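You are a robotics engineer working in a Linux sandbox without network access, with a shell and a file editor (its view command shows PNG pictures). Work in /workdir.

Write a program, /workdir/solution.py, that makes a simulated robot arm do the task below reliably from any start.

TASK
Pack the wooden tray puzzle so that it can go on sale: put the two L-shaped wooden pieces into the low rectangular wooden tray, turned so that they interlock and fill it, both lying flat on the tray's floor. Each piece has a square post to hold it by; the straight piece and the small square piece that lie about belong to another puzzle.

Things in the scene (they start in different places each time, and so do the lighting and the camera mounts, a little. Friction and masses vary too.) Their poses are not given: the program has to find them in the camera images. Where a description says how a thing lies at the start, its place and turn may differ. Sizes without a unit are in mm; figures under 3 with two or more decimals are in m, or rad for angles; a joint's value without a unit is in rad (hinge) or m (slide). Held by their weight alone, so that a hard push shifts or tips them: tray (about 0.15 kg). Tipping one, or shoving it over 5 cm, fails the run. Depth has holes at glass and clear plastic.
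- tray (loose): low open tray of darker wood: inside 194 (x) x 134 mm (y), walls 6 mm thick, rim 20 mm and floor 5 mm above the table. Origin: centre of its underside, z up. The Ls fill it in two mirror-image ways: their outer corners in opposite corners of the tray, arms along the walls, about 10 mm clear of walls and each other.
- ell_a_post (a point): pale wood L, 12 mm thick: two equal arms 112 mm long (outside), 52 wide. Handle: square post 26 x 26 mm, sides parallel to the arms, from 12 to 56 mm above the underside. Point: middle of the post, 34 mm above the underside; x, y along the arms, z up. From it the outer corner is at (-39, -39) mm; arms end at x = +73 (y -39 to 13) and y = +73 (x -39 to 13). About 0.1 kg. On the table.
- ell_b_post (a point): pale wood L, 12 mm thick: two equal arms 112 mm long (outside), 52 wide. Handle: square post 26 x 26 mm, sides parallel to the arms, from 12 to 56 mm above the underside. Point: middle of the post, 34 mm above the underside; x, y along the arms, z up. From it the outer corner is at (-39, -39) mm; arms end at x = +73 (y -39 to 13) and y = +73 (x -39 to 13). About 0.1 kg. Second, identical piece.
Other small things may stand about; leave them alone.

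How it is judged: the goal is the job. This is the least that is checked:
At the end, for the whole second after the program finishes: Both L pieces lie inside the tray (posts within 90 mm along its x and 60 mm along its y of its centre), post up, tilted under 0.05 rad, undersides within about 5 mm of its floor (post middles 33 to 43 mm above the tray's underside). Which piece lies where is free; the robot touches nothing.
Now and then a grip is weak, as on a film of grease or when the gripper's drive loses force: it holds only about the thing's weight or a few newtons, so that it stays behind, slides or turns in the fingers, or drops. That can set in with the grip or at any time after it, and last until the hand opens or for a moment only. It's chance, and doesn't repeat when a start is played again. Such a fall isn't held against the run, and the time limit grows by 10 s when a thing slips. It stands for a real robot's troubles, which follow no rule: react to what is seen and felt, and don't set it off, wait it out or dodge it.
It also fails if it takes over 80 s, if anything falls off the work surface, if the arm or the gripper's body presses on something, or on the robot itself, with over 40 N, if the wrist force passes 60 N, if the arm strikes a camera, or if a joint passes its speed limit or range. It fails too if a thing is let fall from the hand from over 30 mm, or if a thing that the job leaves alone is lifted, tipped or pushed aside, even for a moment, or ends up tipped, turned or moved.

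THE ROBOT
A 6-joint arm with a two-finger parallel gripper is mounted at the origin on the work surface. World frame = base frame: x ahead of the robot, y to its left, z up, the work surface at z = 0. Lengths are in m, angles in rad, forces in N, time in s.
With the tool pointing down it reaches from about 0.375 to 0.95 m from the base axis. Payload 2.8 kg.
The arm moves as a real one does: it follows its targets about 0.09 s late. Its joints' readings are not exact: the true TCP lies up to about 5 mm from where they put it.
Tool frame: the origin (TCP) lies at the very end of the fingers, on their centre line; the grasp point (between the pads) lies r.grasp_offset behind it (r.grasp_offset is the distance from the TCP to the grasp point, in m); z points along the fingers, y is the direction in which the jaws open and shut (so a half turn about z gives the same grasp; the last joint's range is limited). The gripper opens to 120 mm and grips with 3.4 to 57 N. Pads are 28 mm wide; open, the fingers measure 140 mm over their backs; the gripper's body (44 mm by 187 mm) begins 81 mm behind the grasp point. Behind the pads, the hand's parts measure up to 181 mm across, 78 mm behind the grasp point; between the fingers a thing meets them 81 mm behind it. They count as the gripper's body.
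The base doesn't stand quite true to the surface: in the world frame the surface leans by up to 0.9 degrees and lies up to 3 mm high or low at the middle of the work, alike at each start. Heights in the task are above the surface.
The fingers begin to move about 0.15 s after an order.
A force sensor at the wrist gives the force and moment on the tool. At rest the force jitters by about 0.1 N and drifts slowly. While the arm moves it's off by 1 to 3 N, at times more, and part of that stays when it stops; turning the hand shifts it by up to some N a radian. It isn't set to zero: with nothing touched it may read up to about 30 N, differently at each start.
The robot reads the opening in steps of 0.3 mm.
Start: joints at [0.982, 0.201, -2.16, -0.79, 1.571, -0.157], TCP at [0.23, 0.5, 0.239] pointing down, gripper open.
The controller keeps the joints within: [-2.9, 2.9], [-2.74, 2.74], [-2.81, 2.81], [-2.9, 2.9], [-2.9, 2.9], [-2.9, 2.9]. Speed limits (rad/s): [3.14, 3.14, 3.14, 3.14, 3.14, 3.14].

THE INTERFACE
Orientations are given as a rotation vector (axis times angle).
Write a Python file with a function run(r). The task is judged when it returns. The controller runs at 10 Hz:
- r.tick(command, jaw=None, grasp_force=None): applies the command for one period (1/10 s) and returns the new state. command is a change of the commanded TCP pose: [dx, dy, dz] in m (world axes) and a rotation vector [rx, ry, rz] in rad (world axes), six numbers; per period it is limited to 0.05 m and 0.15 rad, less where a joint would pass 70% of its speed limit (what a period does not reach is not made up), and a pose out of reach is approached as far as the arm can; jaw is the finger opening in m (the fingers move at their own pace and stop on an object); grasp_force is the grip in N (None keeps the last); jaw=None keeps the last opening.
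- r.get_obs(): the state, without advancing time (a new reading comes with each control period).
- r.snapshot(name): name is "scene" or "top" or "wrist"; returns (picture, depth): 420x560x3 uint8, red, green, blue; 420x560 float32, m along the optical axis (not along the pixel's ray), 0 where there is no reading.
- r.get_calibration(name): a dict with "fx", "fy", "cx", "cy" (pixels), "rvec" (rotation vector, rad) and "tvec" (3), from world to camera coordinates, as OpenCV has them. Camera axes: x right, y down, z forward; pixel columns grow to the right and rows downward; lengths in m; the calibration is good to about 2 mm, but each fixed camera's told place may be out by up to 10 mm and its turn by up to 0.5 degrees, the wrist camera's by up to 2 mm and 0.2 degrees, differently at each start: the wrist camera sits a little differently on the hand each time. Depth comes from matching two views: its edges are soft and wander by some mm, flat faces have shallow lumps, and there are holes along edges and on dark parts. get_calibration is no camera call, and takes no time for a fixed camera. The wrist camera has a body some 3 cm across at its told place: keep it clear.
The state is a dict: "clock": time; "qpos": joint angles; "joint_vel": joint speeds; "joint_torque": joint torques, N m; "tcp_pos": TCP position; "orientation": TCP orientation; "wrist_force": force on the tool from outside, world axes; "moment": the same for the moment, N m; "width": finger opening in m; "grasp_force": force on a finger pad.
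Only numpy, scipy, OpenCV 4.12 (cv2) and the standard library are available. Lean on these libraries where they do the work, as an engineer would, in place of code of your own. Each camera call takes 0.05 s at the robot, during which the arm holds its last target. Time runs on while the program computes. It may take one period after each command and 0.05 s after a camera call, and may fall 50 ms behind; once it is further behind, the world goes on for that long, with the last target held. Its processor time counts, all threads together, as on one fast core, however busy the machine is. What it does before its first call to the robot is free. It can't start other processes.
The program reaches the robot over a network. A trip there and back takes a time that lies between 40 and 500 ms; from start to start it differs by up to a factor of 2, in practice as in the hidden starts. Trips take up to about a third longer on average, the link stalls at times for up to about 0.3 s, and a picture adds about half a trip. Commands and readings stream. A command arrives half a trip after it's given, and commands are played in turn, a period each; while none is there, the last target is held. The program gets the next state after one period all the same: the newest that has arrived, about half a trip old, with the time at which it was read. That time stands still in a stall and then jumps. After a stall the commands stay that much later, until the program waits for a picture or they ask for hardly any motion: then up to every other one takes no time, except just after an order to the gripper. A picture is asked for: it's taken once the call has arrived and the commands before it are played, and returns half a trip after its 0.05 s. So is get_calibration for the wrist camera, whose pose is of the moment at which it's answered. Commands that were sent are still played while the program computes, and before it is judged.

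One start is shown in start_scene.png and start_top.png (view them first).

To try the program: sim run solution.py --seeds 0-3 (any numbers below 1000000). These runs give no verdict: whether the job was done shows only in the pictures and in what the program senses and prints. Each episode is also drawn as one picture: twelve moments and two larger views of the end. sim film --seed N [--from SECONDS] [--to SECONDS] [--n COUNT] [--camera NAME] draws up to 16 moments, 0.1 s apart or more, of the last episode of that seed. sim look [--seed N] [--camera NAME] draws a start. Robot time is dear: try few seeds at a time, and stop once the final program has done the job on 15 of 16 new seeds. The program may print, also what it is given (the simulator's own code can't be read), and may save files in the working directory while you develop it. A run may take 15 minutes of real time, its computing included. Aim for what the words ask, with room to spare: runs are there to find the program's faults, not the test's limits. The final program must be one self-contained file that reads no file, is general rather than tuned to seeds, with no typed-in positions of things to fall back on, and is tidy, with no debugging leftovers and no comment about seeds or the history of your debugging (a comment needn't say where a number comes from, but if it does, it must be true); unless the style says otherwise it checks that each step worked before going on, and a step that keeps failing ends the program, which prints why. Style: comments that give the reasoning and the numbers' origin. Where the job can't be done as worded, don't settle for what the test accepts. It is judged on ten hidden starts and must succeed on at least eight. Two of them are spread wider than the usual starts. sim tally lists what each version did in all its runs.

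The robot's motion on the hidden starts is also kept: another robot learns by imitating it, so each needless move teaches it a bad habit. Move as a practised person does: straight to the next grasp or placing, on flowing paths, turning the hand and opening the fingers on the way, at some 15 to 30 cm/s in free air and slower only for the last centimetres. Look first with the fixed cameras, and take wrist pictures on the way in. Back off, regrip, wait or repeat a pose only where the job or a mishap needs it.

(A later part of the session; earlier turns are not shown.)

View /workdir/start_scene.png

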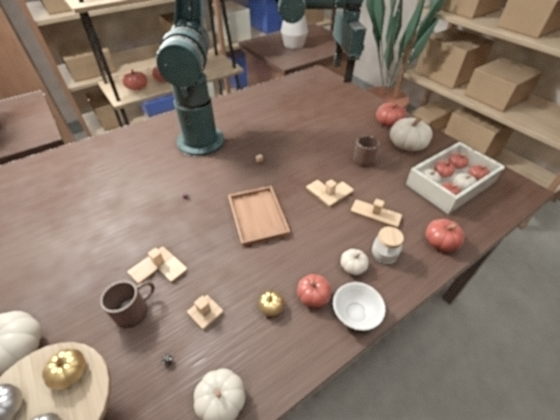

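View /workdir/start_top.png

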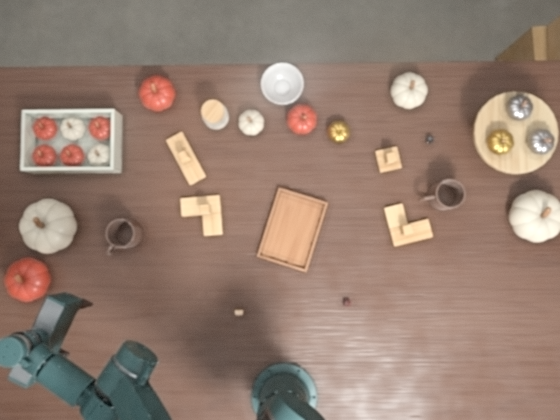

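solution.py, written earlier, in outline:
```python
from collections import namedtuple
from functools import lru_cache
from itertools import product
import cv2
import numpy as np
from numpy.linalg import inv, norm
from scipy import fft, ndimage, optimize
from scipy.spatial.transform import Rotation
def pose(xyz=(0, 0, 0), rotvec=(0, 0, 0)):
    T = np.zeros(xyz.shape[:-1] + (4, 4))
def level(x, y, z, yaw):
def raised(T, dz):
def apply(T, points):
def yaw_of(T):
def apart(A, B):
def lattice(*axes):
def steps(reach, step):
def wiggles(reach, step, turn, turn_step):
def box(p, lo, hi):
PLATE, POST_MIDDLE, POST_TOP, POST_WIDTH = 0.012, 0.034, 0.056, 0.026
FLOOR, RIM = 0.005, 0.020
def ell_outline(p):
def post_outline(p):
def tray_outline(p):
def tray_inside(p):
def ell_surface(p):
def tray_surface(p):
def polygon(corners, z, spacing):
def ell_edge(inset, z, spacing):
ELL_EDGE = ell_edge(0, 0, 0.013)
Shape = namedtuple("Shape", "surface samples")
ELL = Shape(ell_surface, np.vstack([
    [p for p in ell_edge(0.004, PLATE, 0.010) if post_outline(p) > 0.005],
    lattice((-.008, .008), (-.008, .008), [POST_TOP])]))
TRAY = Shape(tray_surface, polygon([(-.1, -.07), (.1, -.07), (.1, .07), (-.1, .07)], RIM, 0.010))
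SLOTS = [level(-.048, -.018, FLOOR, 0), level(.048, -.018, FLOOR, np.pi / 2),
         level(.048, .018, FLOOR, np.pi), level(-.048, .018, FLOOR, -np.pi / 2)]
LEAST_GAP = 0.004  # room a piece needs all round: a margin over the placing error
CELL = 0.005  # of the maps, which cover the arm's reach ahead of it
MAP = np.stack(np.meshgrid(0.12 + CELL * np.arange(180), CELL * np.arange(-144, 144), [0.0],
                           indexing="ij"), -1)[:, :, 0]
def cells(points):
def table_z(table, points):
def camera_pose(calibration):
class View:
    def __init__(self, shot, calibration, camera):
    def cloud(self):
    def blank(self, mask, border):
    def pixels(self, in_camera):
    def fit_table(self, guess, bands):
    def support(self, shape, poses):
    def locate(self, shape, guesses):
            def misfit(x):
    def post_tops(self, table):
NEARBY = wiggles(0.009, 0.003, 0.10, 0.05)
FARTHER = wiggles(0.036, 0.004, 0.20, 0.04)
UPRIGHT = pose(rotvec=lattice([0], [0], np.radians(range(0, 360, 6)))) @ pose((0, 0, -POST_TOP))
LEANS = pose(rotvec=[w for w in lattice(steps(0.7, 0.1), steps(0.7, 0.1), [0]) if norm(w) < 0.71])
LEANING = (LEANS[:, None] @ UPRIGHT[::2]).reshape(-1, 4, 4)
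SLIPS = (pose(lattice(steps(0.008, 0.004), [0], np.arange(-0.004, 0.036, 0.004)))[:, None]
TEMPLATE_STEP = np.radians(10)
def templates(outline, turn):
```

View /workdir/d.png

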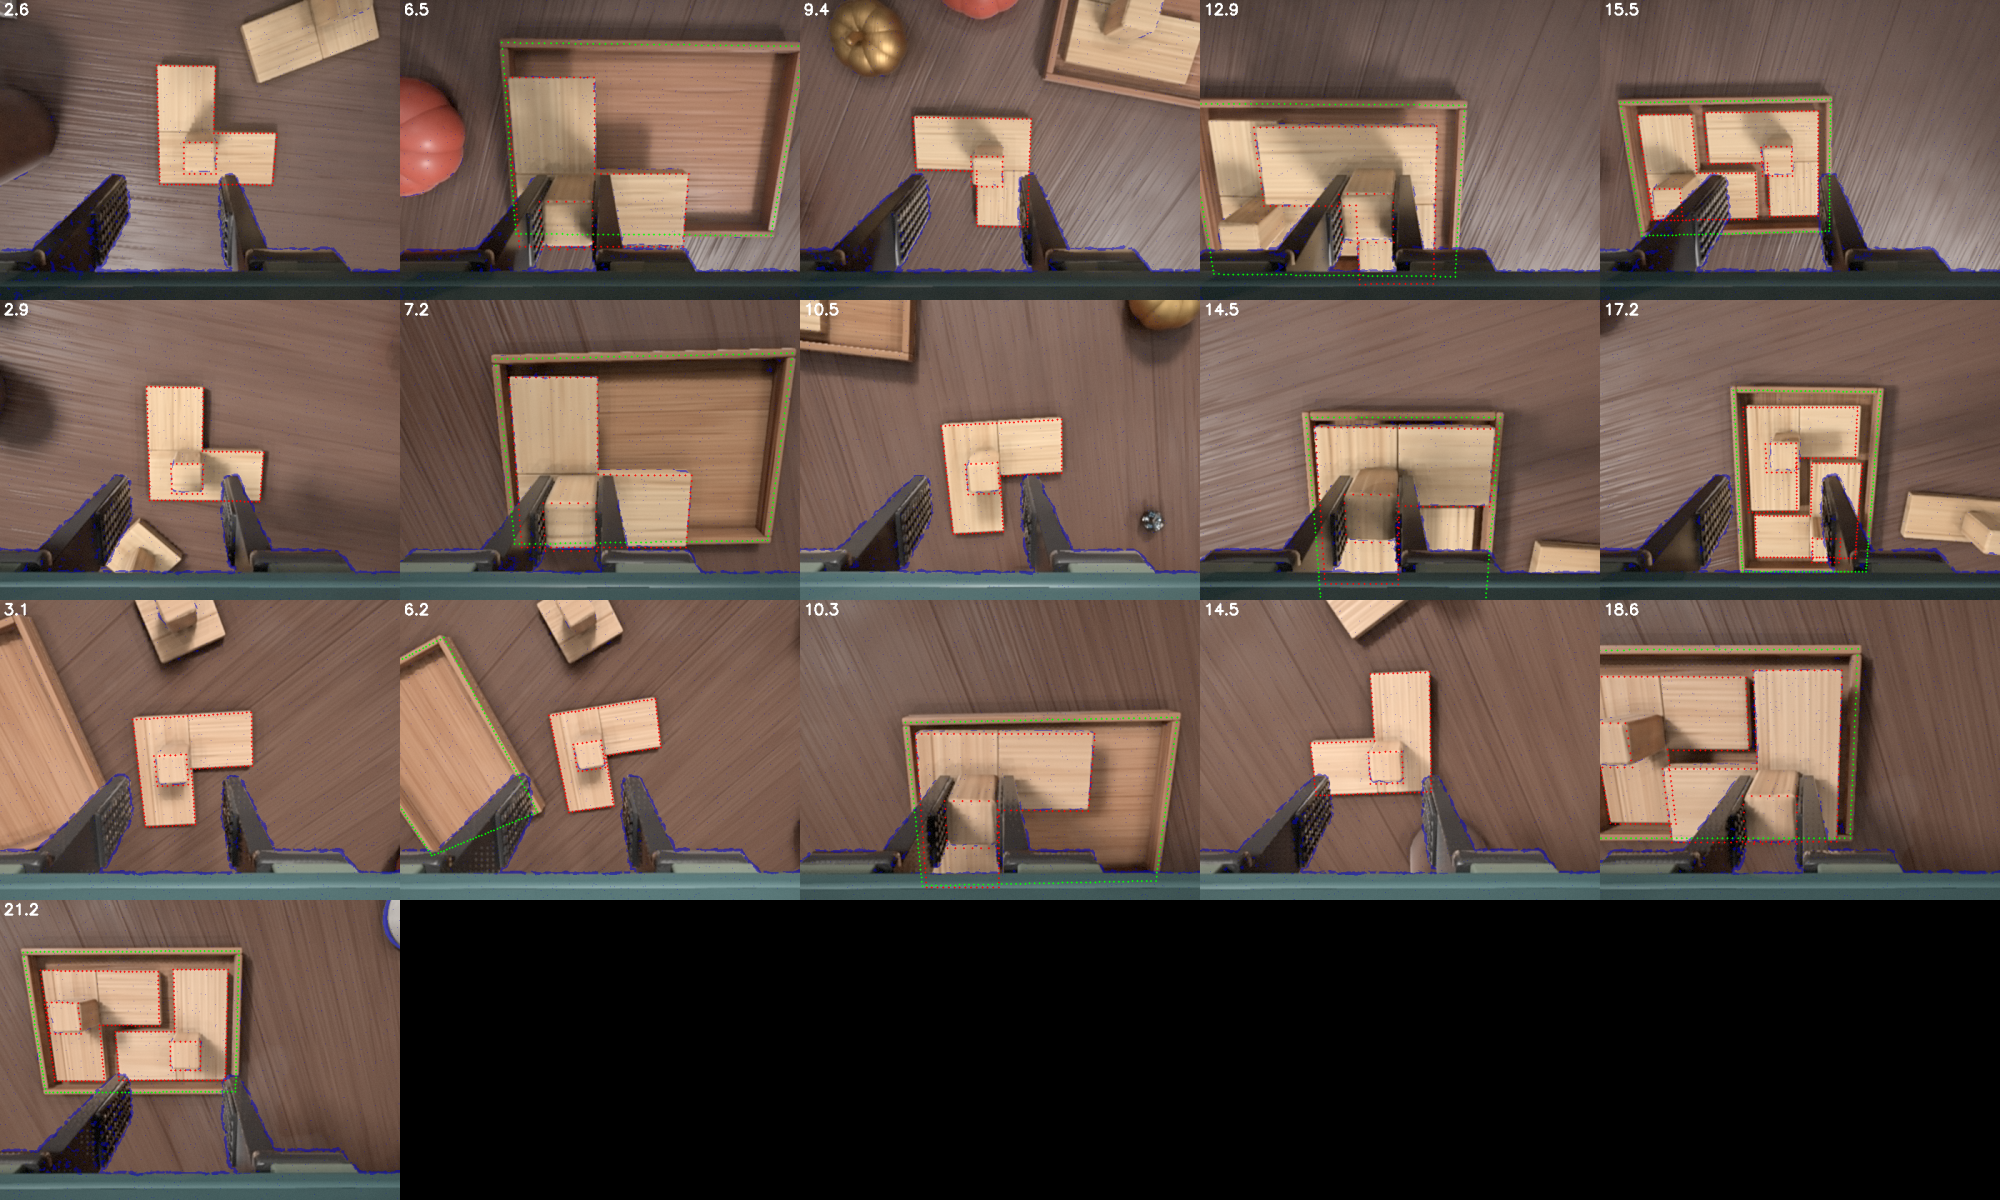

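```bash
cd /workdir; cat > an.py <<'E'
from solution import *
import pickle,sys
np.set_printoptions(precision=1,suppress=True,linewidth=170)
for f in sys.argv[1:]:
    log,shots,cal=pickle.load(open(f,'rb'))
    C=np.array([.23,.5,.239])+np.cumsum([c[:3] for c,j,o in log],0);t=np.array([o['clock'] for c,j,o in log])
    print(f)
    for n,x,o,fits in shots:
        if n!='wrist':continue
        k=np.searchsorted(t,o['clock'])-1
        nx=log[min(k+1,len(log)-1)][2]
        print('%.2f'%o['clock'],'meas-cmd',(o['tcp_pos']-C[k])*1e3,'next',(nx['tcp_pos']-C[k])*1e3,'%.2f'%(nx['clock']-o['clock']),'qd',o['joint_vel']*100,[ (T[:3,3]*1e3,round(np.degrees(yaw_of(T)),1)) for a,T,c in fits if a=='T' and T is not None])
    for k in range(1,len(log)):
        if (log[k][2]['width']>.03)!=(log[k-1][2]['width']>.03): print('   grip/rel %.1f'%t[k],(log[k][2]['tcp_pos']-C[k-2])*1e3)
log,shots,cal=pickle.load(open('data/r13266862.pkl','rb'))
for c,j,o in log:
    if 10<o['clock']<12.2:print('%.2f'%o['clock'],np.round(o['qpos']*1e3,1),o['joint_torque'])
E
python3 an.py data/r1326*.pkl
```

```text
data/r13260374.pkl
2.64 meas-cmd [-0.5 -0.2 -0.7] next [-0.2 -0.3 -0.5] 0.10 qd [-0.1  0.1  1.  -0.3 -0.1  1. ] []
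6.55 meas-cmd [-0.4  0.9 -0.3] next [0.3 0.4 0.2] 0.09 qd [-0.7  0.5  1.2 -2.4  0.1  0.4] [(array([593.3,  11.1,   2. ]), np.float64(18.2))]
9.45 meas-cmd [ 0.3 -2.  -0.1] next [ 0.2 -1.6 -0.5] 0.11 qd [ 0.9  1.1  1.   1.3 -0.1  0.1] []
12.94 meas-cmd [2.8 1.1 2.4] next [ 1.3 -0.1  0.9] 0.21 qd [-1.6  2.6 -2.  -2.7 -0.1 -0.6] [(array([589.2,  11.2,   0.9]), np.float64(18.3))]
15.53 meas-cmd [-1.  -2.3 -1.8] next [-0.9 -3.9 -6.8] -0.19 qd [ 2.  -0.4  0.8  2.6  0.2  0.1] [(array([590.1,  13.2,   4.3]), np.float64(18.4))]
   grip/rel 4.1 [ 0.9 -1.2 -0.2]
   grip/rel 7.8 [-0.6 -0.5 -0.6]
   grip/rel 10.9 [ 0.3 -0.6 -0.3]
   grip/rel 14.3 [-1.1 -0.2 -0.5]
data/r13261577.pkl
2.86 meas-cmd [-0.5 -0.1 -0.5] next [-0.3 -0.  -0.4] 0.10 qd [-0.2  0.3  0.6 -0.2 -0.2  0.6] []
7.25 meas-cmd [0.5 0.1 1. ] next [0.6 0.  0.6] 0.12 qd [-0.8  3.3 -0.6 -4.7 -0.5 -0.8] [(array([ 446.3, -127.7,   -4.4]), np.float64(163.9))]
10.47 meas-cmd [-0.9  1.  -1.1] next [-0.5  0.7 -1. ] 0.12 qd [ 0.1  1.   2.8  2.1 -0.  -0.6] []
14.49 meas-cmd [ 2.2 -2.1  1.8] next [ 1.4 -1.4  0.9] 0.16 qd [ 0.3  2.8 -1.  -3.8 -1.   0.7] [(array([ 442.8, -127.2,   -5.5]), np.float64(164.0))]
17.18 meas-cmd [-0.8 -0.  -1.9] next [ -0.1  -0.1 -13.8] -0.39 qd [ 0.5 -2.1  1.6  0.4  0.4  0.5] [(array([ 444.9, -127.4,   -1.9]), np.float64(163.9))]
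   grip/rel 4.5 [ 0.5 -0.8 -0.2]
   grip/rel 8.6 [ 1.4 -1.1  0.5]
   grip/rel 12.0 [-0.1 -1.4 -0.2]
   grip/rel 15.9 [ 0.8 -0.7  1.1]
data/r13266862.pkl
3.14 meas-cmd [0.5 0.3 0.4] next [0.4 0.2 0.2] 0.10 qd [-0.5  0.3  0.2  1.2  0.5 -2.5] []
6.23 meas-cmd [-0.7 -2.1 -2. ] next [-0.5 -1.  -1.6] 0.20 qd [ 1.6  0.3  1.1  2.1 -0.9  0.2] [(array([488.3,  96.4,   3.2]), np.float64(159.3))]
10.35 meas-cmd [2.6 2.  1.9] next [1.9 1.1 1.2] 0.11 qd [-2.2  3.6 -1.9 -4.6 -0.6  0.9] [(array([487.4,  92.5,  -0.9]), np.float64(160.9))]
14.53 meas-cmd [ 0.1  0.9 -0.5] next [ 0.1  0.7 -0.6] 0.10 qd [-0.1  0.9  1.5  1.5 -0.7 -0.5] []
18.62 meas-cmd [ 0.  -0.2  0.8] next [ 0.6 -0.4  0.6] 0.16 qd [-0.5  3.   1.1 -4.1 -0.5  0.5] [(array([489.3,  93.1,   0.7]), np.float64(161.2))]
21.18 meas-cmd [-0.7 -2.6 -1.7] next [-0.5 -3.4 -7.9] -0.22 qd [ 1.8 -0.1  0.8  2.3 -0.   0.6] [(array([487.5,  94.4,   3.3]), np.float64(161.2))]
   grip/rel 4.6 [ 0.4 -0.8 -0.3]
   grip/rel 5.6 [-1.4  0.3 -1.1]
   grip/rel 8.0 [ 0.4 -0.7 -0.1]
   grip/rel 11.8 [ 0.9 -0.4  0.7]
   grip/rel 16.0 [ 0.1 -0.8 -0.2]
   grip/rel 20.0 [ 1.7 -0.3  0.7]
10.04 [  103.9   551.9 -2466.4 -1470.4  1582.6 -1149.9] [-8.6  5.2  0.2 -6.9  0.4  0.7]
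10.14 [  100.8   589.  -2473.1 -1510.6  1582.9 -1128.1] [ -9.3 -17.1  -1.   -7.1   0.4   0.7]
10.46 [   95.8   627.7 -2477.4 -1547.6  1583.1 -1119.1] [-10.3 -11.6  -3.2  -7.1  -0.1   0.8]
10.56 [   94.3   629.4 -2478.7 -1549.4  1583.1 -1119.1] [-10.4 -10.6  -3.4  -7.1  -0.1   0.5]
10.66 [   91.7   634.8 -2480.4 -1556.3  1583.2 -1120.6] [-11.8  -5.9  -4.1  -7.    0.1  -0.9]
10.75 [   86.5   648.8 -2484.  -1571.6  1583.3 -1132.4] [-12.1  -3.2  -4.2  -7.2   0.9  -0.8]
10.85 [   79.    673.6 -2488.  -1595.   1585.3 -1146.4] [-9.5 -9.  -3.3 -7.4  1.  -0.8]
10.94 [   75.    696.7 -2488.7 -1615.5  1586.7 -1154. ] [ -8.7 -14.5  -3.   -7.4   1.   -0.8]
11.05 [   74.1   716.8 -2488.4 -1633.8  1587.7 -1156.7] [ -9.8 -13.5   1.4  -7.2   1.   -0.8]
11.14 [   74.2   730.1 -2488.3 -1645.9  1588.1 -1157.3] [ -9.3 -11.8   6.6  -7.2   0.9  -0.8]
11.25 [   74.3   744.9 -2488.1 -1659.5  1588.  -1157.4] [ -8.9 -11.9  11.3  -7.1   1.   -0.8]
11.35 [   74.2   754.6 -2484.1 -1675.2  1588.  -1157.1] [-8.8 -7.2  9.1 -4.2  1.1 -0.8]
11.45 [   74.4   760.6 -2482.8 -1686.6  1588.1 -1157. ] [-8.8 -4.5 10.2 -2.6  1.  -0.8]
11.56 [   74.4   762.7 -2482.4 -1689.1  1588.6 -1157. ] [-8.8 -3.3 10.2 -2.7  0.8 -0.8]
11.63 [   74.4   765.2 -2481.  -1683.5  1588.3 -1157.4] [-8.8 -7.4  8.1 -2.8  0.9 -0.8]
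11.75 [   74.3   767.2 -2480.5 -1685.   1588.6 -1157.4] [ -8.5 -12.5   7.9  -1.4   0.9  -0.8]
11.85 [   74.4   767.3 -2480.4 -1683.6  1588.5 -1157.4] [ -8.5 -13.1  10.5  -0.8   0.9  -0.8]
11.95 [   74.3   767.5 -2480.7 -1680.   1588.5 -1157.4] [ -8.4 -28.   10.8  -0.9   0.9  -0.9]
12.05 [   74.1   765.3 -2480.9 -1670.   1588.4 -1157.4] [ -8.1 -65.9   6.2  -1.1   0.9  -0.9]
12.15 [   74.    737.4 -2480.8 -1644.9  1588.3 -1157.8] [ -8.7 -67.4  -5.1  -0.5   0.9  -0.8]
```

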